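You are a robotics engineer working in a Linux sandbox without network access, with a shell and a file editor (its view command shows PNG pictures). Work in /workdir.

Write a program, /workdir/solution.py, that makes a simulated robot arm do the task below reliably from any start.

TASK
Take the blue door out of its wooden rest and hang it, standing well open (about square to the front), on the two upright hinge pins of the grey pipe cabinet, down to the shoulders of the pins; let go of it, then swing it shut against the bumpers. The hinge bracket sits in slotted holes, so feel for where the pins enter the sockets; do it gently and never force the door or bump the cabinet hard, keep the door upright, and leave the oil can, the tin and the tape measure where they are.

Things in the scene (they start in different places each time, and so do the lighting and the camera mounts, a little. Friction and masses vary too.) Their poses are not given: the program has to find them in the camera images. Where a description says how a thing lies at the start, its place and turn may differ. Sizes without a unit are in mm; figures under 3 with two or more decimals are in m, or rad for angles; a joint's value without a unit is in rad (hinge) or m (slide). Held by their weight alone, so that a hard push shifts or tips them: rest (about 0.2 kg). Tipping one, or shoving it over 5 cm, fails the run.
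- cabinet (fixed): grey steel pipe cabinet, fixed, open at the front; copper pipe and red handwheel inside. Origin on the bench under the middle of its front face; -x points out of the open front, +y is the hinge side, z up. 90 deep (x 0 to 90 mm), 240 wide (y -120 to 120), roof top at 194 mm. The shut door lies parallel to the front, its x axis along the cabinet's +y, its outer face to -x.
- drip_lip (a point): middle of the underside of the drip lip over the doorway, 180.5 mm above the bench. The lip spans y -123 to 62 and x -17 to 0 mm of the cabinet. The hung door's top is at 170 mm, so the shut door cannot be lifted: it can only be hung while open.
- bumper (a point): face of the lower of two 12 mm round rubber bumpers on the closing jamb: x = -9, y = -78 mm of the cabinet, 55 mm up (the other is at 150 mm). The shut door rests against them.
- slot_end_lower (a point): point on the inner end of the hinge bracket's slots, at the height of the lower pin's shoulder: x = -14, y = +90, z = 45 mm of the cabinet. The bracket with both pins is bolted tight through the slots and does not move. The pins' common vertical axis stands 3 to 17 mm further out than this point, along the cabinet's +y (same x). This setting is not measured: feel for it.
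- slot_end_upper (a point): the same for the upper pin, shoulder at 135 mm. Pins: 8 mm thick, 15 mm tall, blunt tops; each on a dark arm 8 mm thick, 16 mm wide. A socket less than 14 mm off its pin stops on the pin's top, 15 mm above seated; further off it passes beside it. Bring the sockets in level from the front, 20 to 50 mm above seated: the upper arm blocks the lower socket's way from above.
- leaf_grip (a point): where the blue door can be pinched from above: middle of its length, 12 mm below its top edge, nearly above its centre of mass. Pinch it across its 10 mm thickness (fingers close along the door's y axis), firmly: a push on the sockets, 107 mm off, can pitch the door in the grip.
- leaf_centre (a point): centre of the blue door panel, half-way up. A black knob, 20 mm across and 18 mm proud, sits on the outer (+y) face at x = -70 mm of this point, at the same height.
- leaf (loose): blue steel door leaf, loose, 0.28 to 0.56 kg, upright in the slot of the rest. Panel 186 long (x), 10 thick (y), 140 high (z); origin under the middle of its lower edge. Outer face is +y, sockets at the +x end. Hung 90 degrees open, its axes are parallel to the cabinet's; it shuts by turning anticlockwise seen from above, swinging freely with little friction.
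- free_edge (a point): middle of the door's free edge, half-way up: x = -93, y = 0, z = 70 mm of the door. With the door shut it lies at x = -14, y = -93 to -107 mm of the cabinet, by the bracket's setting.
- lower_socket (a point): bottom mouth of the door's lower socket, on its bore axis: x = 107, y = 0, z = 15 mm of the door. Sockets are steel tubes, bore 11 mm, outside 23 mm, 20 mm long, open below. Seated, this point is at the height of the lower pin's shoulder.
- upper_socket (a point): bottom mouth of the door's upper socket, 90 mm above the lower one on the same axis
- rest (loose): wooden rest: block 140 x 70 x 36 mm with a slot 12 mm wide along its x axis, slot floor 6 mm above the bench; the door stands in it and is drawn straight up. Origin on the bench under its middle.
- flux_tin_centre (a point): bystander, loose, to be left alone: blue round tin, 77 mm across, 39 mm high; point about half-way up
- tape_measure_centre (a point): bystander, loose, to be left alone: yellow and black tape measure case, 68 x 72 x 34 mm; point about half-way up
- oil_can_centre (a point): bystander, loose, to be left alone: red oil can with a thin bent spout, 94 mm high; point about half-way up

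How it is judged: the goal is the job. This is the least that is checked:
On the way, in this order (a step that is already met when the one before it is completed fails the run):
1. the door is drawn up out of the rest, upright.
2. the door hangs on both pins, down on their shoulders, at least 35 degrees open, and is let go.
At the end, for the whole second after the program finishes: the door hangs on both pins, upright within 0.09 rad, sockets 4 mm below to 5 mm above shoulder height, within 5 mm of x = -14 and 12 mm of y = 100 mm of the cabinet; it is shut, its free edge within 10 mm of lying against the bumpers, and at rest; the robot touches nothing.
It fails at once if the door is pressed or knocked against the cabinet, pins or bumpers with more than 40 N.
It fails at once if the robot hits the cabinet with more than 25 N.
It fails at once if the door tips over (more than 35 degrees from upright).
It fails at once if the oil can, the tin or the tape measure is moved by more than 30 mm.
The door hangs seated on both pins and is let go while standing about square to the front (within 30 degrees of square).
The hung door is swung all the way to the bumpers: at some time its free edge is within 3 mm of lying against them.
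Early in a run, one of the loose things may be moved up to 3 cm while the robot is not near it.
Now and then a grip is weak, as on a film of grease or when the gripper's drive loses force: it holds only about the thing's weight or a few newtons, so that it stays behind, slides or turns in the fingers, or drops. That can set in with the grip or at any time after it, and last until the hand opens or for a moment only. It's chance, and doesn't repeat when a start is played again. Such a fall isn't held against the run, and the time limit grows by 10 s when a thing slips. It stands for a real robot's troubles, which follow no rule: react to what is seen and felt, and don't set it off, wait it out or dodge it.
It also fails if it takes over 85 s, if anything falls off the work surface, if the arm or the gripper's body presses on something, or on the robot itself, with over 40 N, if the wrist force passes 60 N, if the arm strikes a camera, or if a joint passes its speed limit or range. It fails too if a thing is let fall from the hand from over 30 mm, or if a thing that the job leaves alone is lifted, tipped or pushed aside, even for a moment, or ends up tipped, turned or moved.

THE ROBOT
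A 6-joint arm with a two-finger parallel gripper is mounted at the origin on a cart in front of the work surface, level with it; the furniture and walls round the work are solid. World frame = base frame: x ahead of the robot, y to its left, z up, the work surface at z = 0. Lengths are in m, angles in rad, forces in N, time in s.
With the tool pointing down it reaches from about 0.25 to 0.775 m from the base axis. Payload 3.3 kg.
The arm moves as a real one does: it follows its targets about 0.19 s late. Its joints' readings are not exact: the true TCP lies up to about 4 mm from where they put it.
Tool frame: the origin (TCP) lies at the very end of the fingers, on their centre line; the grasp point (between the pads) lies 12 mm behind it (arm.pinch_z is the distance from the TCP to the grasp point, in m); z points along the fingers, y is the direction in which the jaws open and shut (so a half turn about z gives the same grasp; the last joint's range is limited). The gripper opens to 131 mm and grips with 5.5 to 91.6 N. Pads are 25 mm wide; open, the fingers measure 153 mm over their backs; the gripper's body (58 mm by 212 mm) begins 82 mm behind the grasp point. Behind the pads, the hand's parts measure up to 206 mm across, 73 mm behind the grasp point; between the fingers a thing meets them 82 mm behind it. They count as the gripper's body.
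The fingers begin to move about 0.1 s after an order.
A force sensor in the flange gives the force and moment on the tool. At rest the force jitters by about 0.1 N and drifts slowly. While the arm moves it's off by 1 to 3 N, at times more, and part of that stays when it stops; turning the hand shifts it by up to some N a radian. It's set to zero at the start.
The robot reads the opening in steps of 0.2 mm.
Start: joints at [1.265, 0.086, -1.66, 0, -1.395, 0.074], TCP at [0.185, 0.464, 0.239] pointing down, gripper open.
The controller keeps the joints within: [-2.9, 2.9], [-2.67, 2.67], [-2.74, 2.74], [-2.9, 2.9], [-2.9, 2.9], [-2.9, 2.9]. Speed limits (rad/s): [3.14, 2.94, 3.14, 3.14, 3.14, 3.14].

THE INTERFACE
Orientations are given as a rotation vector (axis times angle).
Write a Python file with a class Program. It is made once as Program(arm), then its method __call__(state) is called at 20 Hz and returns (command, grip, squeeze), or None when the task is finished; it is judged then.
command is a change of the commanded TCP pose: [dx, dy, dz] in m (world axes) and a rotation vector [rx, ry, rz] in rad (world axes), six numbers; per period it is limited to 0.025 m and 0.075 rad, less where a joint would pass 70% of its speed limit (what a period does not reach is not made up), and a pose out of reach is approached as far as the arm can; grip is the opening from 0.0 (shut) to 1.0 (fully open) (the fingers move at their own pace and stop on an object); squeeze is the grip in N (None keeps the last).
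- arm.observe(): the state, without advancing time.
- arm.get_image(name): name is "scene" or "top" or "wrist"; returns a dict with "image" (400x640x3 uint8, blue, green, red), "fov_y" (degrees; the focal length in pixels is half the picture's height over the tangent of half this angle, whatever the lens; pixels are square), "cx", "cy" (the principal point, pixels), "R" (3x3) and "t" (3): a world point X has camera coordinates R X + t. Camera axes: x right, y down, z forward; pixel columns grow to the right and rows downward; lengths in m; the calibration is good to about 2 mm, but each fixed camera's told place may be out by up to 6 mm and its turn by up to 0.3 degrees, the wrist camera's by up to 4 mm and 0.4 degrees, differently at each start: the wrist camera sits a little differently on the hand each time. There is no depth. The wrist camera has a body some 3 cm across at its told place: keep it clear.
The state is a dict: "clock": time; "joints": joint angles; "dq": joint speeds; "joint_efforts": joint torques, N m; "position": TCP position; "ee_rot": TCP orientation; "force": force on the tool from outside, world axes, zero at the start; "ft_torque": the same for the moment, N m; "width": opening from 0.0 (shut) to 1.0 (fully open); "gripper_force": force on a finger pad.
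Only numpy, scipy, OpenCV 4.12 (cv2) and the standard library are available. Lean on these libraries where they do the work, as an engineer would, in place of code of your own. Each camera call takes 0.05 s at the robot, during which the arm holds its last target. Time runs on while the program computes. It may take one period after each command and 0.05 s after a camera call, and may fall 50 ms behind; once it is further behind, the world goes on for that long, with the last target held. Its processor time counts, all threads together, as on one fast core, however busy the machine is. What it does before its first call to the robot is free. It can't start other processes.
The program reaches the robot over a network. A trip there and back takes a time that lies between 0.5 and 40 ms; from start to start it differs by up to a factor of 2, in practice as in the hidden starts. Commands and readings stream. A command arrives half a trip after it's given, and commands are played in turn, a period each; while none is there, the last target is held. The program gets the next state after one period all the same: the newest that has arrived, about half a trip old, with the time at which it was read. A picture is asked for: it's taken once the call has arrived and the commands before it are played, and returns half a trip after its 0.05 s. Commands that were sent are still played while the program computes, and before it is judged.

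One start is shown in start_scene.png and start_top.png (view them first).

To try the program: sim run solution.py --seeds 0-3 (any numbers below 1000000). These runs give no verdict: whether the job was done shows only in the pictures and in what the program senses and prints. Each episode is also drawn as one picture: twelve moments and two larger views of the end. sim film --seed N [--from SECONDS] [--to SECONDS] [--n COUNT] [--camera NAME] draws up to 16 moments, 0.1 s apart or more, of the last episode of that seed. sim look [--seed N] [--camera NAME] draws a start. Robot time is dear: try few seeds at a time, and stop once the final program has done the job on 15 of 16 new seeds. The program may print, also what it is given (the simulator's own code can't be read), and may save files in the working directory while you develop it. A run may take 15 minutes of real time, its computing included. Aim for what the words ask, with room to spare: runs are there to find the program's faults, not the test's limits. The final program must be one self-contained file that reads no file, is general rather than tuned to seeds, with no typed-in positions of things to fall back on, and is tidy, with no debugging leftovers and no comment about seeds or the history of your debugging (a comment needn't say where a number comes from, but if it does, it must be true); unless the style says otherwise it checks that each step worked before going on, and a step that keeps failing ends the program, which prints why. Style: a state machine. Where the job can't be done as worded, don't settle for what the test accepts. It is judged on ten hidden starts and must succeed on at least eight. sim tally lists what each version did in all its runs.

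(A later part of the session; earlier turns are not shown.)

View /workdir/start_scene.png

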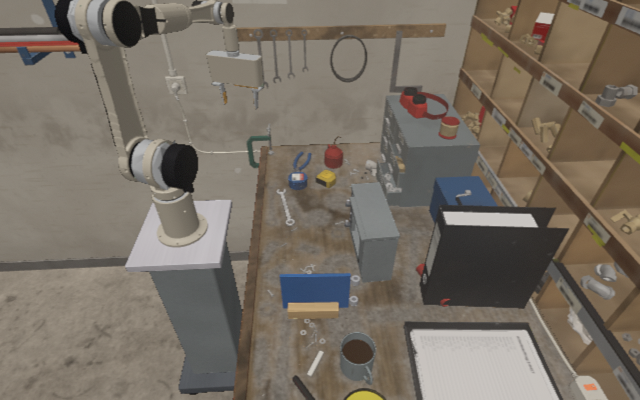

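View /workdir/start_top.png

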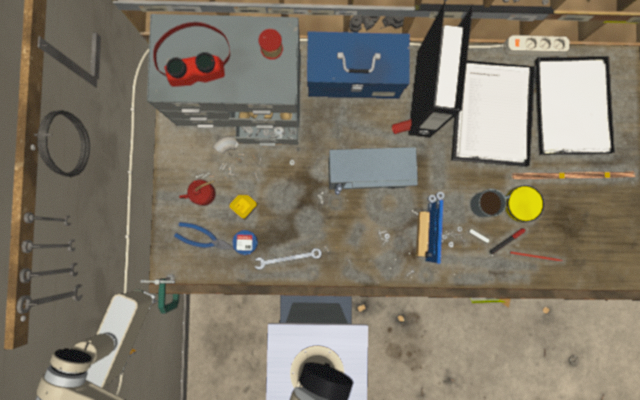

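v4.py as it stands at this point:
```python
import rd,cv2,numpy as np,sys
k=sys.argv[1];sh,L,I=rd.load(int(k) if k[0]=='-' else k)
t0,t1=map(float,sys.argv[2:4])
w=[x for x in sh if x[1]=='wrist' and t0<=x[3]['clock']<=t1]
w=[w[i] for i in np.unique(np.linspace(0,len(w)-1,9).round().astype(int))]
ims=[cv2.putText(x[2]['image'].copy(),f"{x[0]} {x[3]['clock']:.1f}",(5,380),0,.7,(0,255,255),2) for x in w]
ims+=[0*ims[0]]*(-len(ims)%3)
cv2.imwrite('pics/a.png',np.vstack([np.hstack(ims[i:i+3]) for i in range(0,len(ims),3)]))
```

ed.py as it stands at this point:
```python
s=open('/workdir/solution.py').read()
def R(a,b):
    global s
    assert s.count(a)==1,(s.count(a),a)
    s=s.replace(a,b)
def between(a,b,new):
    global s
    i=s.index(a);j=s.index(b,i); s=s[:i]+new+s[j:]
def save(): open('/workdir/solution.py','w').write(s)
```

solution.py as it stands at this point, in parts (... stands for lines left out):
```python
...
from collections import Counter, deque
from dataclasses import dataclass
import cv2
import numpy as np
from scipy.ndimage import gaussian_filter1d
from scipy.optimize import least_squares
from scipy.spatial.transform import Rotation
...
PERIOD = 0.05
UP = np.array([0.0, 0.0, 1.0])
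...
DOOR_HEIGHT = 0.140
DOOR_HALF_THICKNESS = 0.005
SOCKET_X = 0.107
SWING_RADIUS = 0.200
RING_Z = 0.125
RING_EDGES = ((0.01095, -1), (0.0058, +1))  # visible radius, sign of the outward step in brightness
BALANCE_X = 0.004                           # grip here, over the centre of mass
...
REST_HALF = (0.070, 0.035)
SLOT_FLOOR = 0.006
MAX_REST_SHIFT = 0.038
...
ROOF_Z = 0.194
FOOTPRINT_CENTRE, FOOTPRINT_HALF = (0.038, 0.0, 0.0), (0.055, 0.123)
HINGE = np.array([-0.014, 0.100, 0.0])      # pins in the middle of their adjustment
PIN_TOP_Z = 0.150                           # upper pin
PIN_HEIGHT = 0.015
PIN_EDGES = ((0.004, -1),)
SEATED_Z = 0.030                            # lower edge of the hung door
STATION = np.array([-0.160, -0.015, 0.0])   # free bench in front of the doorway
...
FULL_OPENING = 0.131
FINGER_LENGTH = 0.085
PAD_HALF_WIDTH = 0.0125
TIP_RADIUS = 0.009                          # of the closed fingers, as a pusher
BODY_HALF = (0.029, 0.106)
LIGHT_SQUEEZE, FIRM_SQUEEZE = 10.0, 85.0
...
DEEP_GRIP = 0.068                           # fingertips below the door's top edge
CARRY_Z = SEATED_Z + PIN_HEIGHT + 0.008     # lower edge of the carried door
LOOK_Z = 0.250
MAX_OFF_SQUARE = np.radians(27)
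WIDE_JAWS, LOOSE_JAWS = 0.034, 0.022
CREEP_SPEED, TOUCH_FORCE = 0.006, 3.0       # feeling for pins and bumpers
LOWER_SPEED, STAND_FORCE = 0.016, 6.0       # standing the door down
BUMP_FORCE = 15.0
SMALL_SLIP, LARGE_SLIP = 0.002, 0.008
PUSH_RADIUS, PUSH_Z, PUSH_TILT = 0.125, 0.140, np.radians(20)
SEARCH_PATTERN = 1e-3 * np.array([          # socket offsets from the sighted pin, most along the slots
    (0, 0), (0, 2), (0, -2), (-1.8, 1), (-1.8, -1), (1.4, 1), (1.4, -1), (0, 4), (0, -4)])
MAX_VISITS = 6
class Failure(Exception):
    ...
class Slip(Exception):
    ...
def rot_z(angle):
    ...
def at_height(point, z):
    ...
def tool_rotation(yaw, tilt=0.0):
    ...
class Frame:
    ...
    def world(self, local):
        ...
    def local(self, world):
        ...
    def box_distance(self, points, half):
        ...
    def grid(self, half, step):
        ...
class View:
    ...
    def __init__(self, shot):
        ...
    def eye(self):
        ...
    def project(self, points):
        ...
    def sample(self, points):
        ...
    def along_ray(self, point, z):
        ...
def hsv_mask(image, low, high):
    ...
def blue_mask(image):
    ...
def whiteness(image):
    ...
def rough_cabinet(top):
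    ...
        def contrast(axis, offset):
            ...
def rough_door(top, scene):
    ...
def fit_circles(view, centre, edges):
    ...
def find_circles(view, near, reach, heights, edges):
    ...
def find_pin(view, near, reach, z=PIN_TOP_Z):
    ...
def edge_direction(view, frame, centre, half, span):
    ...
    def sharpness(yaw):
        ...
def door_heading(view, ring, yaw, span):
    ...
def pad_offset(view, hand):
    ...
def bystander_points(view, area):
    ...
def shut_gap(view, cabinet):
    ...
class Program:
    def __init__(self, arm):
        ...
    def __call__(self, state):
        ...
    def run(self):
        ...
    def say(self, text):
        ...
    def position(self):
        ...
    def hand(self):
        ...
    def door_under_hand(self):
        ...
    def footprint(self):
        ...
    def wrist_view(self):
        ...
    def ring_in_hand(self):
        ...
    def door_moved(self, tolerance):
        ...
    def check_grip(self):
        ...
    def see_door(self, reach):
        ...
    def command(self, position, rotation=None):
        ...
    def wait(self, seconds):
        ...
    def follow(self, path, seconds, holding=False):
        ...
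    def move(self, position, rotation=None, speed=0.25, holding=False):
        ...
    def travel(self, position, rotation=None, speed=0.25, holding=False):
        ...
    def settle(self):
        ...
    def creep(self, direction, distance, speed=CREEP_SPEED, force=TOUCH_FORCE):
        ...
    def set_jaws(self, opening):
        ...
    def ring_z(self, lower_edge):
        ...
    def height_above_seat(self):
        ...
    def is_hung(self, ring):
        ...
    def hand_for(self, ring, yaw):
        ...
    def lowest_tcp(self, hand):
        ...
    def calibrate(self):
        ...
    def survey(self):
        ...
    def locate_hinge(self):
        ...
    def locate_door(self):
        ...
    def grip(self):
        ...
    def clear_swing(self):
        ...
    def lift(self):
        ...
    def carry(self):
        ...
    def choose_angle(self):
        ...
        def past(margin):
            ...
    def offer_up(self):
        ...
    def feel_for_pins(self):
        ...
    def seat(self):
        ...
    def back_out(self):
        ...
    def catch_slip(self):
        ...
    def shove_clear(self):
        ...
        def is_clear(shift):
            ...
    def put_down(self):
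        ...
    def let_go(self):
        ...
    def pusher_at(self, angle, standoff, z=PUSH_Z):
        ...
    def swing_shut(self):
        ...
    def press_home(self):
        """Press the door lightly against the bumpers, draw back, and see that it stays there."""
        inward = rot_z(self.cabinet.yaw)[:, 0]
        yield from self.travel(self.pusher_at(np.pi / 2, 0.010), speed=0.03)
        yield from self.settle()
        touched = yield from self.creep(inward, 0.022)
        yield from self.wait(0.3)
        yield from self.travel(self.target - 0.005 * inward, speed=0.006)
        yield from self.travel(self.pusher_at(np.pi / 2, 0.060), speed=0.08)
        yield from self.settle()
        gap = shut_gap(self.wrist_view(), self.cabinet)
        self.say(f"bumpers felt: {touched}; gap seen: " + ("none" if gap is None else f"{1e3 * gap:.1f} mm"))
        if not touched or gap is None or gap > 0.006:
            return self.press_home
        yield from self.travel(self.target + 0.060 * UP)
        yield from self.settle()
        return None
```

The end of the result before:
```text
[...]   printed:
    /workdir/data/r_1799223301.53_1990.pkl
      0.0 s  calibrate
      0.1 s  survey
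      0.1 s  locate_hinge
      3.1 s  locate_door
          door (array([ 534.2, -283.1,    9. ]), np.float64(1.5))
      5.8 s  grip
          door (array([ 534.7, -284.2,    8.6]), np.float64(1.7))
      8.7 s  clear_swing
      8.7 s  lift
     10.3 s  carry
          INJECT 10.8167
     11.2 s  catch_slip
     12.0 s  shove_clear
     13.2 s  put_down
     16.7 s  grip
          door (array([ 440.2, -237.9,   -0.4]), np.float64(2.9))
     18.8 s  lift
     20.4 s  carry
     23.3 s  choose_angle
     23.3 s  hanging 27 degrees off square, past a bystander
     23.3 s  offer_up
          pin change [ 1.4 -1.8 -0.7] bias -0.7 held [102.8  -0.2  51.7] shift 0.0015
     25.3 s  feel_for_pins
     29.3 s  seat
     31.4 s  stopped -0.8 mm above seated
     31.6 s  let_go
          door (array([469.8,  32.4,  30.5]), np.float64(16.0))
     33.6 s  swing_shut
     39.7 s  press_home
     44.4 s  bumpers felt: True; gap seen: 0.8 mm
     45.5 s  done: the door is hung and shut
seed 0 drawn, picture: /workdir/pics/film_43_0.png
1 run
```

```bash
cd /workdir; sim film --seed 1 --from 15 --to 31 --n 12; python3 v4.py 1982 15.3 33
```

View /workdir/pics/part_2_1.png

```text
picture: /workdir/pics/part_2_1.png
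```

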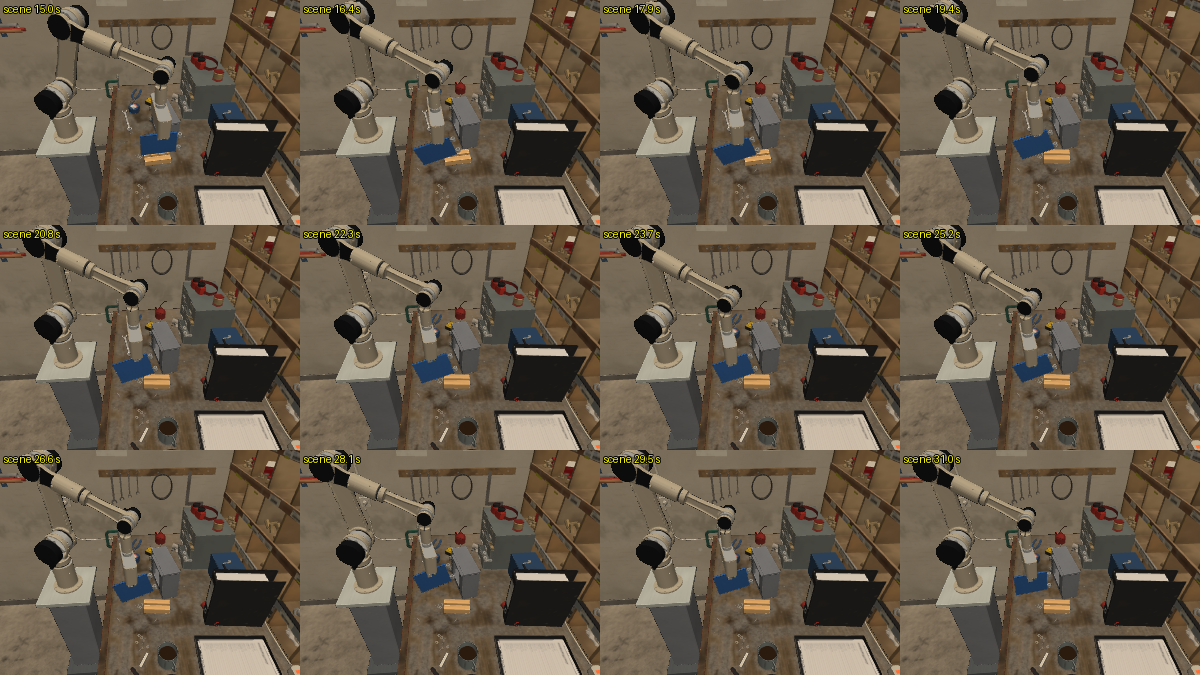

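```bash
cd /workdir; sed -n '1,80p;285,800p' solution.py; awk 'length>120' solution.py
```

```text
"""Hang the blue door on the hinge pins of the pipe cabinet and swing it shut.

A state machine: each state is a generator that yields one command per period
and returns the next state.  The fixed cameras give rough places, the wrist camera
exact ones, and the force sensor tells where the pins enter the sockets.

Lengths are in m, angles in rad, forces in N.  The hand frame has its origin at
the TCP, z up, and x towards the wrist camera, which is where the sockets of
the held door are.
"""
from collections import Counter, deque
from dataclasses import dataclass

import cv2
import numpy as np
from scipy.ndimage import gaussian_filter1d
from scipy.optimize import least_squares
from scipy.spatial.transform import Rotation

cv2.setNumThreads(1)

PERIOD = 0.05
UP = np.array([0.0, 0.0, 1.0])

# Door, in its own frame.  The "ring" is the top face of the upper socket.
DOOR_HEIGHT = 0.140
DOOR_HALF_THICKNESS = 0.005
SOCKET_X = 0.107
SWING_RADIUS = 0.200
RING_Z = 0.125
RING_EDGES = ((0.01095, -1), (0.0058, +1))  # visible radius, sign of the outward step in brightness
BALANCE_X = 0.004                           # grip here, over the centre of mass

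# Rest.
REST_HALF = (0.070, 0.035)
SLOT_FLOOR = 0.006
MAX_REST_SHIFT = 0.038

# Cabinet, in its own frame.
ROOF_Z = 0.194
FOOTPRINT_CENTRE, FOOTPRINT_HALF = (0.038, 0.0, 0.0), (0.055, 0.123)
HINGE = np.array([-0.014, 0.100, 0.0])      # pins in the middle of their adjustment
PIN_TOP_Z = 0.150                           # upper pin
PIN_HEIGHT = 0.015
PIN_EDGES = ((0.004, -1),)
SEATED_Z = 0.030                            # lower edge of the hung door
STATION = np.array([-0.160, -0.015, 0.0])   # free bench in front of the doorway

# Hand.
FULL_OPENING = 0.131
FINGER_LENGTH = 0.085
PAD_HALF_WIDTH = 0.0125
TIP_RADIUS = 0.009                          # of the closed fingers, as a pusher
BODY_HALF = (0.029, 0.106)
LIGHT_SQUEEZE, FIRM_SQUEEZE = 10.0, 85.0

# Handling.
DEEP_GRIP = 0.068                           # fingertips below the door's top edge
CARRY_Z = SEATED_Z + PIN_HEIGHT + 0.008     # lower edge of the carried door
LOOK_Z = 0.250
MAX_OFF_SQUARE = np.radians(27)
WIDE_JAWS, LOOSE_JAWS = 0.034, 0.022
CREEP_SPEED, TOUCH_FORCE = 0.006, 3.0       # feeling for pins and bumpers
LOWER_SPEED, STAND_FORCE = 0.016, 6.0       # standing the door down
BUMP_FORCE = 15.0
SMALL_SLIP, LARGE_SLIP = 0.002, 0.008
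PUSH_RADIUS, PUSH_Z, PUSH_TILT = 0.125, 0.140, np.radians(20)
SEARCH_PATTERN = 1e-3 * np.array([          # socket offsets from the sighted pin, most along the slots
    (0, 0), (0, 2), (0, -2), (-1.8, 1), (-1.8, -1), (1.4, 1), (1.4, -1), (0, 4), (0, -4)])
MAX_VISITS = 6


class Failure(Exception):
    """The job cannot go on."""


class Slip(Exception):
    """The held door has moved in the fingers, or has run into something."""


        return 0.0
    return np.mean(errors) * (view.R @ tips[0] + view.t)[2] / view.focal


def bystander_points(view, area):
    """The points of `area` that show the blue, yellow or red of a bystander."""
    image = view.sample(area)
    mask = (blue_mask(image) | hsv_mask(image, (21, 180, 70), (35, 255, 255))
            | hsv_mask(image, (0, 170, 40), (5, 255, 255)) | hsv_mask(image, (172, 170, 40), (180, 255, 255)))
    return area[cv2.morphologyEx(mask, cv2.MORPH_OPEN, np.ones((3, 3), np.uint8)) > 0]


def shut_gap(view, cabinet):
    """How far the free edge stands off the bumpers, from the door's lower edge; None if far or unseen."""
    arm_length = 0.125
    grid = Frame(cabinet.world(HINGE + [-0.015, -arm_length, SEATED_Z]), cabinet.yaw).grid((0.025, 0.015), 0.0005)
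    rows = np.flatnonzero(np.mean(blue_mask(view.sample(grid)) > 0, axis=1) > 0.5)
    if len(rows) < 10 or rows[0] == 0:
        return None
    outer_face = cabinet.local(grid[rows[0], 0])[0]
    return (HINGE[0] - DOOR_HALF_THICKNESS - outer_face) * SWING_RADIUS / arm_length


# ----------------------------------------------------------------- program

class Program:
    def __init__(self, arm):
        self.arm = arm
        self.state = arm.observe()
        self.target = np.array(self.state["position"])
        self.target_rot = Rotation.from_rotvec(self.state["ee_rot"])
        self.home = (self.target, self.target_rot)
        self.opening, self.squeeze = FULL_OPENING, LIGHT_SQUEEZE
        self.forces = deque(maxlen=8)

        self.camera_shift = np.zeros(3)     # correction of the wrist camera's place
        self.camera_in_hand = None          # its R and t in the hand frame
        self.cabinet = None                 # frame, placed so that HINGE lies on the pins
        self.door = None                    # frame of the door where it stands
        self.rest_start = None              # where the rest stood at first
        self.rest = None                    # its frame
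        self.door_in_rest = True
        self.height_bias = 0.0              # heights seen by the wrist camera less true heights
        self.held_ring = None               # ring in the hand frame when the door was gripped
        self.door_level = True              # it was gripped while standing flat
        self.off_square = 0.0               # turn of the hung door from square towards shut
        self.pin = None                     # upper pin's top
        self.steps = self.run()

    def __call__(self, state):
        self.state = state
        self.forces.append(np.array(state["force"]))
        command = next(self.steps, None)
        return None if command is None else (command, self.opening / FULL_OPENING, self.squeeze)

    def run(self):
        visits = Counter()
        step = self.calibrate
        try:
            while step is not None:
                visits[step] += 1
                if visits[step] > MAX_VISITS:
                    raise Failure(f"'{step.__name__}' keeps failing")
                self.say(step.__name__)
                try:
                    step = yield from step()
                except Slip:
                    step = self.catch_slip
            self.say("done: the door is hung and shut")
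        except Failure as reason:
            self.say(f"giving up: {reason}")

    def say(self, text):
        print(f"{self.state['clock']:5.1f} s  {text}")

    # ------------------------------------------------------------- sensing

    @property
    def position(self):
        return np.array(self.state["position"])

    @property
    def hand(self):
        x_axis = Rotation.from_rotvec(self.state["ee_rot"]).apply([1.0, 0.0, 0.0])
        return Frame(self.position, np.arctan2(x_axis[1], x_axis[0]))

    @property
    def door_under_hand(self):
        return Frame(at_height(self.hand.world([-BALANCE_X, 0.0, 0.0]), 0.0), self.hand.yaw)

    @property
    def footprint(self):
        return Frame(self.cabinet.world(FOOTPRINT_CENTRE), self.cabinet.yaw)

    def wrist_view(self):
        view = View(self.arm.get_image("wrist"))
        view.t += self.camera_shift
        return view

    def ring_in_hand(self):
        """Where the ring of the held door is now, in the hand frame, or None."""
        view = self.wrist_view()
        view.R, view.t = self.camera_in_hand
        ring = fit_circles(view, self.held_ring, RING_EDGES)
        if ring is None:
            heights = self.held_ring[2] + np.arange(-0.06, 0.025, 0.01)
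            ring = find_circles(view, self.held_ring, 0.030, heights, RING_EDGES)
        return ring

    def door_moved(self, tolerance):
        """True if two pictures in a row fail to show the door where it was gripped."""
        for _ in range(2):
            ring = self.ring_in_hand()
            if ring is not None and np.linalg.norm(ring - self.held_ring) < tolerance:
                return False
        return True

    def check_grip(self):
        if self.door_moved(LARGE_SLIP):
            raise Slip

    def see_door(self, reach):
        """Frame of the door, searched within `reach` of where it was last known, or None."""
        view = self.wrist_view()
        ring = find_circles(view, self.door.world([SOCKET_X, 0.0, 0.0]), reach,
                            self.ring_z(np.arange(0.0, 0.061, 0.01)), RING_EDGES)
        if ring is None or ring[2] < self.ring_z(-0.015):
            return None
        yaw = door_heading(view, ring, self.door.yaw, np.radians(25))
        return None if yaw is None else Frame(Frame(ring, yaw).world([-SOCKET_X, 0.0, -self.ring_z(0.0)]), yaw)

    # -------------------------------------------------------------- motion

    def command(self, position, rotation=None):
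        rotation = self.target_rot if rotation is None else rotation
        change = np.r_[position - self.target, (rotation * self.target_rot.inv()).as_rotvec()]
        self.target, self.target_rot = np.array(position), rotation
        return change

    def wait(self, seconds):
        for _ in range(round(seconds / PERIOD)):
            yield np.zeros(6)

    def follow(self, path, seconds, holding=False):
        """Run smoothly through path(0..1) -> (position, rotation); stop and return False on a bump."""
        count = int(np.ceil(max(seconds, 0.3) / PERIOD))
        for i in range(1, count + 1):
            if np.linalg.norm(self.forces[-1] - self.forces[0]) > BUMP_FORCE:
                self.say("bumped into something")
                yield self.command(self.position)
                yield from self.wait(0.5)
                return False
            if holding and i % 4 == 0:
                self.check_grip()
            u = i / count
            yield self.command(*path(u * u * (3 - 2 * u)))
        return True

    def move(self, position, rotation=None, speed=0.25, holding=False):
        """Straight move at a mean speed."""
        start, start_rot = self.target, self.target_rot
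        turn = np.zeros(3) if rotation is None else (rotation * start_rot.inv()).as_rotvec()
        seconds = max(np.linalg.norm(position - start) / speed, np.linalg.norm(turn) / 0.7)
        return (yield from self.follow(
            lambda u: (start + u * (position - start), Rotation.from_rotvec(u * turn) * start_rot),
            seconds, holding))

    def travel(self, position, rotation=None, speed=0.25, holding=False):
        """A move through space that should be free."""
        if not (yield from self.move(position, rotation, speed, holding)):
            raise Slip if holding else Failure("the way is blocked")

    def settle(self):
        yield from self.wait(0.3)
        for _ in range(12):
            if np.abs(self.state["dq"]).max() < 0.006:
                break
            yield np.zeros(6)

    def creep(self, direction, distance, speed=CREEP_SPEED, force=TOUCH_FORCE):
        """Advance slowly until something resists; True if it did within the distance."""
        baseline = np.mean(list(self.forces)[-3:], axis=0)
        start, lead = self.target, self.target - self.position
        count = int(np.ceil(distance / speed / PERIOD))
        for i in range(1, count + 6):
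            if (baseline - self.forces[-1]) @ direction > force:
                advance = (self.position + lead - start) @ direction
                yield self.command(start + advance * direction)
                return True
            yield self.command(start + direction * distance * min(i / count, 1.0))
        return False

    def set_jaws(self, opening):
        """Open or close the fingers and wait until they stand still."""
        self.opening, self.squeeze = opening, LIGHT_SQUEEZE
        yield from self.wait(0.25)
        for _ in range(40):
            width = self.state["width"]
            yield from self.wait(0.1)
            if abs(self.state["width"] - width) < 0.002:
                break

    def ring_z(self, lower_edge):
        """Height at which the camera sees the ring when the door's lower edge is at the given height."""
        return lower_edge + RING_Z + self.height_bias

    def height_above_seat(self):
        """Of the held door, going by the arm's position."""
        return self.position[2] + self.held_ring[2] - self.ring_z(SEATED_Z)

    def is_hung(self, ring):
        return np.linalg.norm((ring - self.pin)[:2]) < 0.007 and -0.008 < ring[2] - self.ring_z(SEATED_Z) < 0.004

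    def hand_for(self, ring, yaw):
        """TCP position that puts the held door's ring at `ring`."""
        return ring - rot_z(yaw) @ self.held_ring

    def lowest_tcp(self, hand):
        """Lowest TCP height at which the gripper's body clears the cabinet and the fingers the rest."""
        body = hand.grid(BODY_HALF, 0.005)
        over_roof = self.footprint.box_distance(body, FOOTPRINT_HALF).min() < 0.015
        return ROOF_Z - FINGER_LENGTH + 0.006 if over_roof else 0.050

    # -------------------------------------------------------------- states

    def calibrate(self):
        """Correct the wrist camera's place by where it sees the open fingers."""
        wrist, hand = self.wrist_view(), self.hand
        self.camera_shift[0] = pad_offset(wrist, hand)
        self.camera_in_hand = (wrist.R @ rot_z(hand.yaw), wrist.R @ hand.origin + wrist.t + self.camera_shift)
        yield from self.wait(PERIOD)
        return self.survey

    def survey(self):
        """With the arm out of the way, find the cabinet and the door roughly with the fixed cameras."""
        if np.linalg.norm(self.target - self.home[0]) > 0.01:
            yield from self.travel(at_height(self.target, LOOK_Z))
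            yield from self.travel(*self.home, speed=0.3)
        top = View(self.arm.get_image("top"))
        self.door = rough_door(top, View(self.arm.get_image("scene")))
        if self.pin is None:
            self.cabinet = rough_cabinet(top)
        if self.cabinet is None or self.door is None:
            self.say("no cabinet in sight" if self.cabinet is None else "no upright door in sight")
            yield from self.wait(0.5)
            return self.survey
        return self.locate_hinge if self.pin is None else self.locate_door

    def locate_hinge(self):
        """Look straight down on the pins; the drip lip gives the cabinet's heading."""
        yield from self.travel(self.cabinet.world(HINGE + [-0.085, 0.016, LOOK_Z]),
                               tool_rotation(self.cabinet.yaw), speed=0.3)
        yield from self.settle()
        view = self.wrist_view()
        self.pin = find_pin(view, self.cabinet.world(HINGE), 0.030)
        if self.pin is None:
            self.say("no hinge pin in sight")
            return self.survey
        along_front = Frame(at_height(self.pin, ROOF_Z), self.cabinet.yaw - np.pi / 2)
        yaw = edge_direction(view, along_front, [0.125, 0.0, 0.0], (0.075, 0.016), np.radians(6)) + np.pi / 2
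        self.cabinet = Frame(at_height(self.pin, 0.0) - rot_z(yaw) @ HINGE, yaw)
        return self.locate_door

    def locate_door(self):
        """Find the door from above, by its upper socket and its top edge."""
        self.opening = WIDE_JAWS
        yield from self.travel(at_height(self.target, LOOK_Z))
        yield from self.travel(at_height(self.door.world([-0.005, 0.016, 0.0]), LOOK_Z),
                               tool_rotation(self.door.yaw), speed=0.3)
        yield from self.settle()
        door = self.see_door(0.060)
        if door is None:
            self.say("the door is not where it was")
            return self.survey
        self.door = door
        yield from self.travel(door.world([BALANCE_X, 0.0, DOOR_HEIGHT + 0.025]), tool_rotation(door.yaw),
                               speed=0.15)
        return self.grip

    def grip(self):
        """Pinch the door as deeply as there is room for, so that a slip leaves it between the fingers."""
        yield from self.settle()
        door = self.see_door(0.040)
        if door is None:
            return self.locate_door
        self.door = door
        untouched = self.rest_start is None
        if untouched:
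            self.rest_start = at_height(door.origin, SLOT_FLOOR)
            self.height_bias = door.origin[2] - SLOT_FLOOR
            door.origin[2] = SLOT_FLOOR
        if self.is_hung(door.world([SOCKET_X, 0.0, self.ring_z(0.0)])):
            return self.let_go
        support = SLOT_FLOOR if self.door_in_rest else 0.0
        standing = door.origin[2] < support + 0.008
        if standing:
            door.origin[2] = support

        pinch = door.world([BALANCE_X, 0.0, DOOR_HEIGHT - DEEP_GRIP])
        pinch[2] = max(pinch[2], self.lowest_tcp(Frame(pinch, door.yaw)))
        yield from self.travel(at_height(pinch, self.target[2]), tool_rotation(door.yaw), speed=0.05)
        if not (yield from self.move(pinch, speed=0.09 if untouched else 0.04 if standing else 0.015)):
            return self.locate_door
        yield from self.settle()
        yield from self.set_jaws(0.0)
        self.squeeze = FIRM_SQUEEZE
        yield from self.wait(0.25)

        self.held_ring = self.hand.local(door.world([SOCKET_X, 0.0, self.ring_z(0.0)]))
        ring = self.ring_in_hand()
        if ring is None or abs(self.state["width"] * FULL_OPENING - 2 * DOOR_HALF_THICKNESS) > 0.004:
            self.say("the door is not between the pads")
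            yield from self.set_jaws(WIDE_JAWS)
            return self.locate_door
        self.held_ring = ring
        height = self.hand.world(ring)[2] - self.ring_z(support)
        self.door_level = untouched or abs(height) < 0.0035
        if self.door_level:
            self.height_bias += height
        return self.clear_swing if self.door_in_rest and self.door_level else self.lift

    def clear_swing(self):
        """The rest is taller than the gap under the hung door: if it is in the swing, ease it aside.

        The rest is centred on the door, and is slid by the door standing in its slot.
        """
        hinge, self.rest = self.cabinet.world(HINGE), self.door
        if self.door.box_distance(hinge, REST_HALF) > SWING_RADIUS + 0.004:
            return self.lift
        best_cost, best = np.inf, self.door
        for shift in np.linspace(-MAX_REST_SHIFT, MAX_REST_SHIFT, 39):
            for turn in np.radians(np.arange(-24, 25, 2)):
                rest = Frame(self.door.world([0.0, shift, 0.0]), self.door.yaw + turn)
                lack = max(SWING_RADIUS + 0.008 - rest.box_distance(hinge, REST_HALF), 0.0)
                cost = 100 * lack + abs(shift) + 0.08 * abs(turn)
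                if (cost < best_cost and np.linalg.norm(rest.origin - self.rest_start) <= MAX_REST_SHIFT
                        and self.footprint.box_distance(rest.world([SOCKET_X, 0.0, 0.0]), FOOTPRINT_HALF) > 0.022):
                    best_cost, best = cost, rest
        self.say(f"easing the rest {1e3 * np.linalg.norm(best.origin - self.door.origin):.0f} mm aside, "
                 f"to {1e3 * (best.box_distance(hinge, REST_HALF) - SWING_RADIUS):.0f} mm outside the swing")
        yield from self.travel(self.target + 0.003 * UP)
        yield from self.travel(best.world(self.door.local(self.target)), tool_rotation(best.yaw),
                               speed=0.025, holding=True)
        self.rest = best
        yield from self.settle()
        return self.lift

    def lift(self):
        """Draw the door straight up."""
        z = self.ring_z(CARRY_Z) - self.held_ring[2]
        if not self.door_level:
            z = max(z, self.target[2] + 0.015)
        yield from self.travel(at_height(self.target, z), speed=0.05, holding=True)
        yield from self.wait(0.2)
        self.check_grip()
        self.door_in_rest = False
        return self.carry

    def carry(self):
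        """Back away from the cabinet, then go to the station in front of the doorway."""
        here = self.cabinet.local(self.target)
        if here[0] > STATION[0] + 0.010:
            yield from self.travel(self.cabinet.world([STATION[0], here[1], here[2]]), speed=0.14, holding=True)
        yield from self.travel(at_height(self.cabinet.world(STATION), self.target[2]),
                               tool_rotation(self.cabinet.yaw), speed=0.16, holding=True)
        yield from self.settle()
        self.check_grip()
        if not self.door_level or self.door_moved(SMALL_SLIP):
            self.say("the door may be askew in the fingers")
            return self.put_down
        return self.choose_angle

    def choose_angle(self):
        """Hang the door square, or just far enough round to be past a bystander in its swing."""
        area = Frame(self.cabinet.world([-0.130, 0.115, 0.037]), self.cabinet.yaw).grid((0.100, 0.088), 0.001)
        points = self.cabinet.local(bystander_points(self.wrist_view(), area)) - HINGE
        radius = np.hypot(points[:, 0], points[:, 1])
        bearing = np.arctan2(-points[:, 1], -points[:, 0])
        inside = radius < SWING_RADIUS + 0.008

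        def past(margin):
            return np.max(bearing[inside] + (DOOR_HALF_THICKNESS + margin) / radius[inside], initial=0.0)

        if past(0.0) > MAX_OFF_SQUARE:
            raise Failure("a bystander lies in the door's swing")
        self.off_square = min(past(0.008), MAX_OFF_SQUARE)
        if self.off_square > 0:
            self.say(f"hanging {np.degrees(self.off_square):.0f} degrees off square, past a bystander")
        yield from ()
        return self.offer_up

    def offer_up(self):
        """Bring the sockets in level beside the pins, and sight pin and socket in one picture."""
        yaw = self.cabinet.yaw + self.off_square
        beside = Frame(at_height(self.pin, self.ring_z(CARRY_Z)), self.cabinet.yaw)
        for offset, speed in (([-0.035, 0.022, 0.0], 0.12), ([-0.012, 0.022, 0.0], 0.05)):
            yield from self.travel(self.hand_for(beside.world(offset), yaw), tool_rotation(yaw), speed, holding=True)
        yield from self.settle()
        self.check_grip()
        pin = find_pin(self.wrist_view(), self.pin, 0.008, PIN_TOP_Z + self.height_bias)
        if pin is not None:
            self.pin = pin
        return self.feel_for_pins

    def feel_for_pins(self):
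        """Lower the sockets lightly; where they stop on the pins' tops, lift and try a little aside."""
        yaw = self.hand.yaw
        above = Frame(at_height(self.pin, self.ring_z(CARRY_Z)), self.cabinet.yaw)
        for dx, dy in SEARCH_PATTERN:
            yield from self.travel(self.hand_for(above.world([dx, dy, 0.0]), yaw), speed=0.03, holding=True)
            yield from self.settle()
            self.check_grip()
            if self.door_moved(SMALL_SLIP):
                self.say("the door has shifted in the fingers")
                break
            start = self.target
            yield from self.travel(start - 0.003 * UP)
            if not (yield from self.creep(-UP, CARRY_Z - SEATED_Z - PIN_HEIGHT + 0.002)):
                return self.seat
            if self.height_above_seat() < PIN_HEIGHT - 0.004:
                return self.seat
            self.say(f"stopped on the pins' tops, {1e3 * self.height_above_seat():.1f} mm above seated")
            yield from self.travel(start, speed=0.02)
        return self.back_out

    def seat(self):
        """Slide down the pins to their shoulders, giving way sideways where the sockets bind."""
        free = np.mean(self.forces, axis=0)
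        for _ in range(4):
            touched = yield from self.creep(-UP, max(self.height_above_seat(), 0.0) + 0.004)
            height = self.height_above_seat()
            self.say(f"{'stopped' if touched else 'nothing felt'} {1e3 * height:.1f} mm above seated")
            yield from self.wait(0.2)
            ring = self.ring_in_hand()
            if height < 0.0025 and ring is not None and self.is_hung(self.hand.world(ring)):
                return self.let_go
            self.check_grip()
            if not touched:
                break
            sideways = at_height(self.forces[-1] - free, 0.0)
            yield from self.travel(self.target + 0.0005 * sideways / max(np.linalg.norm(sideways), 3.0))
        return self.back_out

    def back_out(self):
        """Come off the pins and stand the door down for a fresh grip."""
        self.door_level = False
        yield from self.travel(at_height(self.target, self.ring_z(CARRY_Z) - self.held_ring[2]), speed=0.04)
        return self.carry

    def catch_slip(self):
        """The door slid or turned in the fingers: stop, and see where it has got to."""
        yield from self.settle()
        if self.state["width"] * FULL_OPENING < DOOR_HALF_THICKNESS:
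            self.say("the door has left the fingers")
            yield from self.set_jaws(WIDE_JAWS)
            self.door = self.door_under_hand
            return self.locate_door
        if self.door_in_rest:
            return self.put_down
        ring = self.ring_in_hand()
        if ring is not None:
            ring = self.hand.world(ring)
            if self.is_hung(ring):
                return self.let_go
            if np.linalg.norm((ring - self.pin)[:2]) < 0.004 and ring[2] > self.ring_z(SEATED_Z):
                return self.put_down
        return self.shove_clear

    def shove_clear(self):
        """Even slippery fingers can push the door sideways: get it off the rest or the hinge, over bare bench."""
        door = self.door_under_hand
        in_slot = abs(self.rest.local(door.origin)[1]) < 0.003 and abs(door.yaw - self.rest.yaw) < 0.04
        if in_slot:
            return self.put_down
        edge = door.world([[x, 0.0, 0.0] for x in np.linspace(SOCKET_X - SWING_RADIUS, SOCKET_X, 21)])
        sideways = rot_z(door.yaw)[:, 1]
        sideways = sideways * np.sign((self.cabinet.world(STATION) - door.origin) @ sideways)

        def is_clear(shift):
            points = edge + shift * sideways
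            in_cabinet = self.cabinet.local(points)
            beside_cabinet = in_cabinet[:, 0] > HINGE[0] + 0.005
            return (self.rest.box_distance(points, REST_HALF).min() > 0.012
                    and np.linalg.norm((in_cabinet - HINGE)[:, :2], axis=1).min() > 0.028
                    and np.all(self.footprint.box_distance(points[beside_cabinet], FOOTPRINT_HALF) > 0.035))

        shifts = sorted(np.arange(-0.060, 0.101, 0.005), key=lambda s: max(s, -2.5 * s))
        shift = next(filter(is_clear, shifts), 0.0)
        if abs(shift) > 0.001:
            caged_z = max(CARRY_Z + DOOR_HEIGHT - DEEP_GRIP, self.lowest_tcp(self.hand))
            if self.position[2] > caged_z + 0.005:
                if (yield from self.creep(-UP, self.position[2] - caged_z, LOWER_SPEED, STAND_FORCE)):
                    yield from self.travel(self.target + 0.003 * UP)
            yield from self.move(self.target + shift * sideways + 0.001 * UP, speed=0.03)
            yield from self.settle()
        return self.put_down

    def put_down(self):
        """Lower the door in a light grip until it stands flat, then loosen the fingers round it."""
        self.squeeze = LIGHT_SQUEEZE
        floor = max(self.lowest_tcp(self.hand), DOOR_HEIGHT - DEEP_GRIP - 0.005)
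        for _ in range(8):
            ring = self.ring_in_hand()
            depth = DEEP_GRIP if ring is None else ring[2] + DOOR_HEIGHT - RING_Z
            drop = min(FINGER_LENGTH - depth, self.position[2] - floor)
            if depth > DEEP_GRIP + 0.008 or drop < 0.002:
                break
            if (yield from self.creep(-UP, drop, LOWER_SPEED, STAND_FORCE)):
                break
        yield from self.set_jaws(LOOSE_JAWS)
        self.door = self.door_under_hand
        return self.grip

    def let_go(self):
        """Open the fingers, rise, and see that the door stays on the pins."""
        yield from self.set_jaws(WIDE_JAWS)
```

```bash
cd /workdir; python3 - <<'E'
from ed import *
between("        for i in range(1, count + 1):\n            if np.linalg.norm(self.forces[-1]","    def move(",'''        for i in range(1, count + 1):
            u = i / count
            position, rotation = path(u * u * (3 - 2 * u))
            step = position - self.target
            if (self.forces[0] - self.forces[-1]) @ step > BUMP_FORCE * np.linalg.norm(step):
                self.say("bumped into something")
                yield self.command(self.position)
                yield from self.wait(0.5)
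                return False
            if holding and i % 4 == 0:
                self.check_grip()
            yield self.command(position, rotation)
        return True

''')
between("    def creep(","    def set_jaws",'''    def creep(self, direction, distance, speed=CREEP_SPEED, force=TOUCH_FORCE):
        """Advance slowly until something resists, also at a standstill; True if so within the distance."""
        baseline = np.mean(list(self.forces)[-3:], axis=0)
        start, origin = self.target, self.position
        advance = 0.0
        while advance < distance + speed * ARM_LAG:
            if (baseline - self.forces[-1]) @ direction > force:
                advance = (self.position - origin) @ direction
                yield self.command(start + advance * direction)
                yield from self.wait(ARM_LAG)
                if (baseline - self.forces[-1]) @ direction > 0.7 * force:
                    return True
                advance += CONTACT_STEP
            advance += speed * PERIOD
            yield self.command(start + min(advance, distance) * direction)
        return False

'''.replace("                advance += CONTACT_STEP\n",""))
R("PERIOD = 0.05\n","PERIOD = 0.05\nARM_LAG = 0.25                              # from a command to the reading of its effect\n")
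R("""            yield from self.wait(0.2)
            ring = self.ring_in_hand()""","""            ring = self.ring_in_hand()""")
R("        return self.choose_angle\n","        self.off_square = self.hanging_angle()\n        return self.offer_up\n")
between("    def choose_angle","    def offer_up","")
R("    # -------------------------------------------------------------- motion\n",'''    def hanging_angle(self):
        """Square, or just far enough towards shut to be past a bystander that is taller than the door's gap."""
        area = Frame(self.cabinet.world([-0.130, 0.115, 0.037]), self.cabinet.yaw).grid((0.100, 0.088), 0.001)
        points = self.cabinet.local(bystander_points(self.wrist_view(), area)) - HINGE
        radius = np.hypot(points[:, 0], points[:, 1])
        bearing = np.arctan2(-points[:, 1], -points[:, 0])
        inside = radius < SWING_RADIUS + 0.008

        def past(margin):
            return np.max(bearing[inside] + (DOOR_HALF_THICKNESS + margin) / radius[inside], initial=0.0)

        if past(0.0) > MAX_OFF_SQUARE:
            raise Failure("a bystander lies in the door's swing")
        angle = min(past(0.008), MAX_OFF_SQUARE)
        if angle > 0:
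            self.say(f"hanging {np.degrees(angle):.0f} degrees off square, past a bystander")
        return angle

    # -------------------------------------------------------------- motion
''')
R("            self.rest_start = at_height(door.origin, SLOT_FLOOR)\n","            self.rest, self.rest_start = door, at_height(door.origin, SLOT_FLOOR)\n")
R("gap > 0.006","gap > 0.004")
R("        yield from self.wait(0.3)\n        yield from self.travel(self.target - 0.005","        yield from self.travel(self.target - 0.005")
R("self.held_ring[2]), speed=0.04)\n        return self.carry","self.held_ring[2]),\n                               speed=0.04, holding=True)\n        return self.carry")
save()
E
sed -n '/def let_go/,$p' solution.py; sim run solution.py --seeds 100-107 | grep -vE ' s  (calibrate|survey|locate_hinge|swing_shut|press_home|offer_up|clear_swing|feel_for_pins|seat|let_go)$|printed'
```

```text
    def let_go(self):
        """Open the fingers, rise, and see that the door stays on the pins."""
        yield from self.set_jaws(WIDE_JAWS)
        self.door = self.door_under_hand
        yield from self.travel(at_height(self.target, SEATED_Z + DOOR_HEIGHT + 0.025), speed=0.10)
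        yield from self.settle()
        door = self.see_door(0.030)
        if door is None:
            return self.locate_door
        self.door = door
        if not self.is_hung(door.world([SOCKET_X, 0.0, self.ring_z(0.0)])):
            self.say("the door is not seated")
            return self.grip
        self.off_square = door.yaw - self.cabinet.yaw
        return self.swing_shut

    def pusher_at(self, angle, standoff, z=PUSH_Z):
        """TCP position off the outer face of the door, when that is turned by `angle` from square."""
        door = Frame(at_height(self.pin, z), self.cabinet.yaw + angle)
        return door.world([-PUSH_RADIUS, DOOR_HALF_THICKNESS + TIP_RADIUS + standoff, 0.0])

    def swing_shut(self):
        """Walk the door round with the closed fingers, tilted to keep the hand off the drip lip."""
        self.opening = 0.0
        rotation = tool_rotation(self.cabinet.yaw, PUSH_TILT)
        first, last = self.off_square, np.pi / 2
        yield from self.travel(self.pusher_at(first, 0.030, SEATED_Z + DOOR_HEIGHT + 0.025), rotation, speed=0.12)
        yield from self.travel(self.pusher_at(first, 0.030), speed=0.10)
        yield from self.travel(self.pusher_at(first, 0.010), speed=0.04)
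        yield from self.follow(lambda u: (self.pusher_at(first + u * (last - first), 0.010), rotation),
                               1.0 + (last - first) / 0.35)
        return self.press_home

    def press_home(self):
        """Press the door lightly against the bumpers, draw back, and see that it stays there."""
        inward = rot_z(self.cabinet.yaw)[:, 0]
        yield from self.travel(self.pusher_at(np.pi / 2, 0.010), speed=0.03)
        yield from self.settle()
        touched = yield from self.creep(inward, 0.022)
        yield from self.travel(self.target - 0.005 * inward, speed=0.006)
        yield from self.travel(self.pusher_at(np.pi / 2, 0.060), speed=0.08)
        yield from self.settle()
        gap = shut_gap(self.wrist_view(), self.cabinet)
        self.say(f"bumpers felt: {touched}; gap seen: " + ("none" if gap is None else f"{1e3 * gap:.1f} mm"))
        if not touched or gap is None or gap > 0.004:
            return self.press_home
        yield from self.travel(self.target + 0.060 * UP)
        yield from self.settle()
        return None
seed 100: ran (39.0 s, 0.23 s of it while the program computed)
  peaks (forces smoothed over 0.04 s; joint_speed as a share of its limit): {'wrist_N': 7.61, 'joint_speed': 0.32}
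      3.2 s  locate_door
      6.1 s  grip
      9.1 s  lift
     10.7 s  carry
     22.5 s  stopped -1.1 mm above seated
     36.7 s  bumpers felt: True; gap seen: -0.8 mm
     37.7 s  done: the door is hung and shut
seed 101: ran (37.73 s, 0.25 s of it while the program computed)
  peaks (forces smoothed over 0.04 s; joint_speed as a share of its limit): {'wrist_N': 9.6, 'joint_speed': 0.37}
      2.9 s  locate_door
      5.5 s  grip
      8.4 s  lift
      9.9 s  carry
     21.5 s  stopped -1.3 mm above seated
     35.4 s  bumpers felt: True; gap seen: -0.0 mm
     36.4 s  done: the door is hung and shut
seed 102: ran (45.91 s, 0.21 s of it while the program computed)
  peaks (forces smoothed over 0.04 s; joint_speed as a share of its limit): {'wrist_N': 21.88, 'joint_speed': 0.34}
      2.9 s  locate_door
      5.8 s  grip
      8.6 s  lift
     10.1 s  carry
     12.6 s  the door may be askew in the fingers
     12.6 s  put_down
     17.2 s  grip
     19.1 s  lift
     20.7 s  carry
     30.4 s  stopped -0.4 mm above seated
     43.6 s  bumpers felt: True; gap seen: -0.8 mm
     44.6 s  done: the door is hung and shut
seed 103: ran (36.88 s, 0.22 s of it while the program computed)
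  peaks (forces smoothed over 0.04 s; joint_speed as a share of its limit): {'wrist_N': 7.88, 'joint_speed': 0.33}
      2.8 s  locate_door
      5.4 s  grip
      8.2 s  lift
      9.8 s  carry
     20.6 s  stopped -1.0 mm above seated
     34.6 s  bumpers felt: True; gap seen: -1.6 mm
     35.6 s  done: the door is hung and shut
seed 104: ran (37.43 s, 0.35 s of it while the program computed)
  peaks (forces smoothed over 0.04 s; joint_speed as a share of its limit): {'wrist_N': 7.0, 'joint_speed': 0.33}
      3.0 s  locate_door
      5.8 s  grip
      8.6 s  lift
     10.1 s  carry
     21.3 s  stopped -0.9 mm above seated
     35.1 s  bumpers felt: True; gap seen: -0.8 mm
     36.1 s  done: the door is hung and shut
seed 105: ran (62.31 s, 0.22 s of it while the program computed)
  peaks (forces smoothed over 0.04 s; joint_speed as a share of its limit): {'wrist_N': 8.61, 'joint_speed': 0.31}
      2.7 s  locate_door
      6.1 s  grip
      8.9 s  lift
     10.4 s  carry
     14.3 s  the door may be askew in the fingers
     14.3 s  put_down
     18.5 s  grip
     20.5 s  lift
     22.1 s  carry
     28.6 s  stopped on the pins' tops, 14.8 mm above seated
     31.6 s  stopped on the pins' tops, 14.6 mm above seated
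     34.5 s  stopped on the pins' tops, 14.4 mm above seated
     37.5 s  stopped on the pins' tops, 14.6 mm above seated
     40.6 s  stopped on the pins' tops, 14.4 mm above seated
     46.9 s  stopped -0.2 mm above seated
     60.0 s  bumpers felt: True; gap seen: 1.6 mm
     61.0 s  done: the door is hung and shut
seed 106: ran (36.76 s, 0.2 s of it while the program computed)
  peaks (forces smoothed over 0.04 s; joint_speed as a share of its limit): {'wrist_N': 6.99, 'joint_speed': 0.34}
      3.1 s  locate_door
      5.5 s  grip
      8.5 s  lift
     10.0 s  carry
     20.8 s  stopped -0.9 mm above seated
     34.5 s  bumpers felt: True; gap seen: -0.8 mm
     35.5 s  done: the door is hung and shut
seed 107: ran (38.38 s, 0.19 s of it while the program computed)
  peaks (forces smoothed over 0.04 s; joint_speed as a share of its limit): {'wrist_N': 7.49, 'joint_speed': 0.34}
      3.2 s  locate_door
      5.4 s  grip
      8.3 s  easing the rest 36 mm aside, to 10 mm outside the swing
     10.8 s  lift
     12.2 s  carry
     22.5 s  stopped -0.8 mm above seated
     36.1 s  bumpers felt: True; gap seen: -1.6 mm
     37.1 s  done: the door is hung and shut
seed 100 drawn, picture: /workdir/pics/film_51_100.png
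seed 101 drawn, picture: /workdir/pics/film_51_101.png
seed 102 drawn, picture: /workdir/pics/film_51_102.png
seed 103 drawn, picture: /workdir/pics/film_51_103.png
seed 104 drawn, picture: /workdir/pics/film_51_104.png
seed 105 drawn, picture: /workdir/pics/film_51_105.png
seed 106 drawn, picture: /workdir/pics/film_51_106.png
seed 107 drawn, picture: /workdir/pics/film_51_107.png
8 run
```

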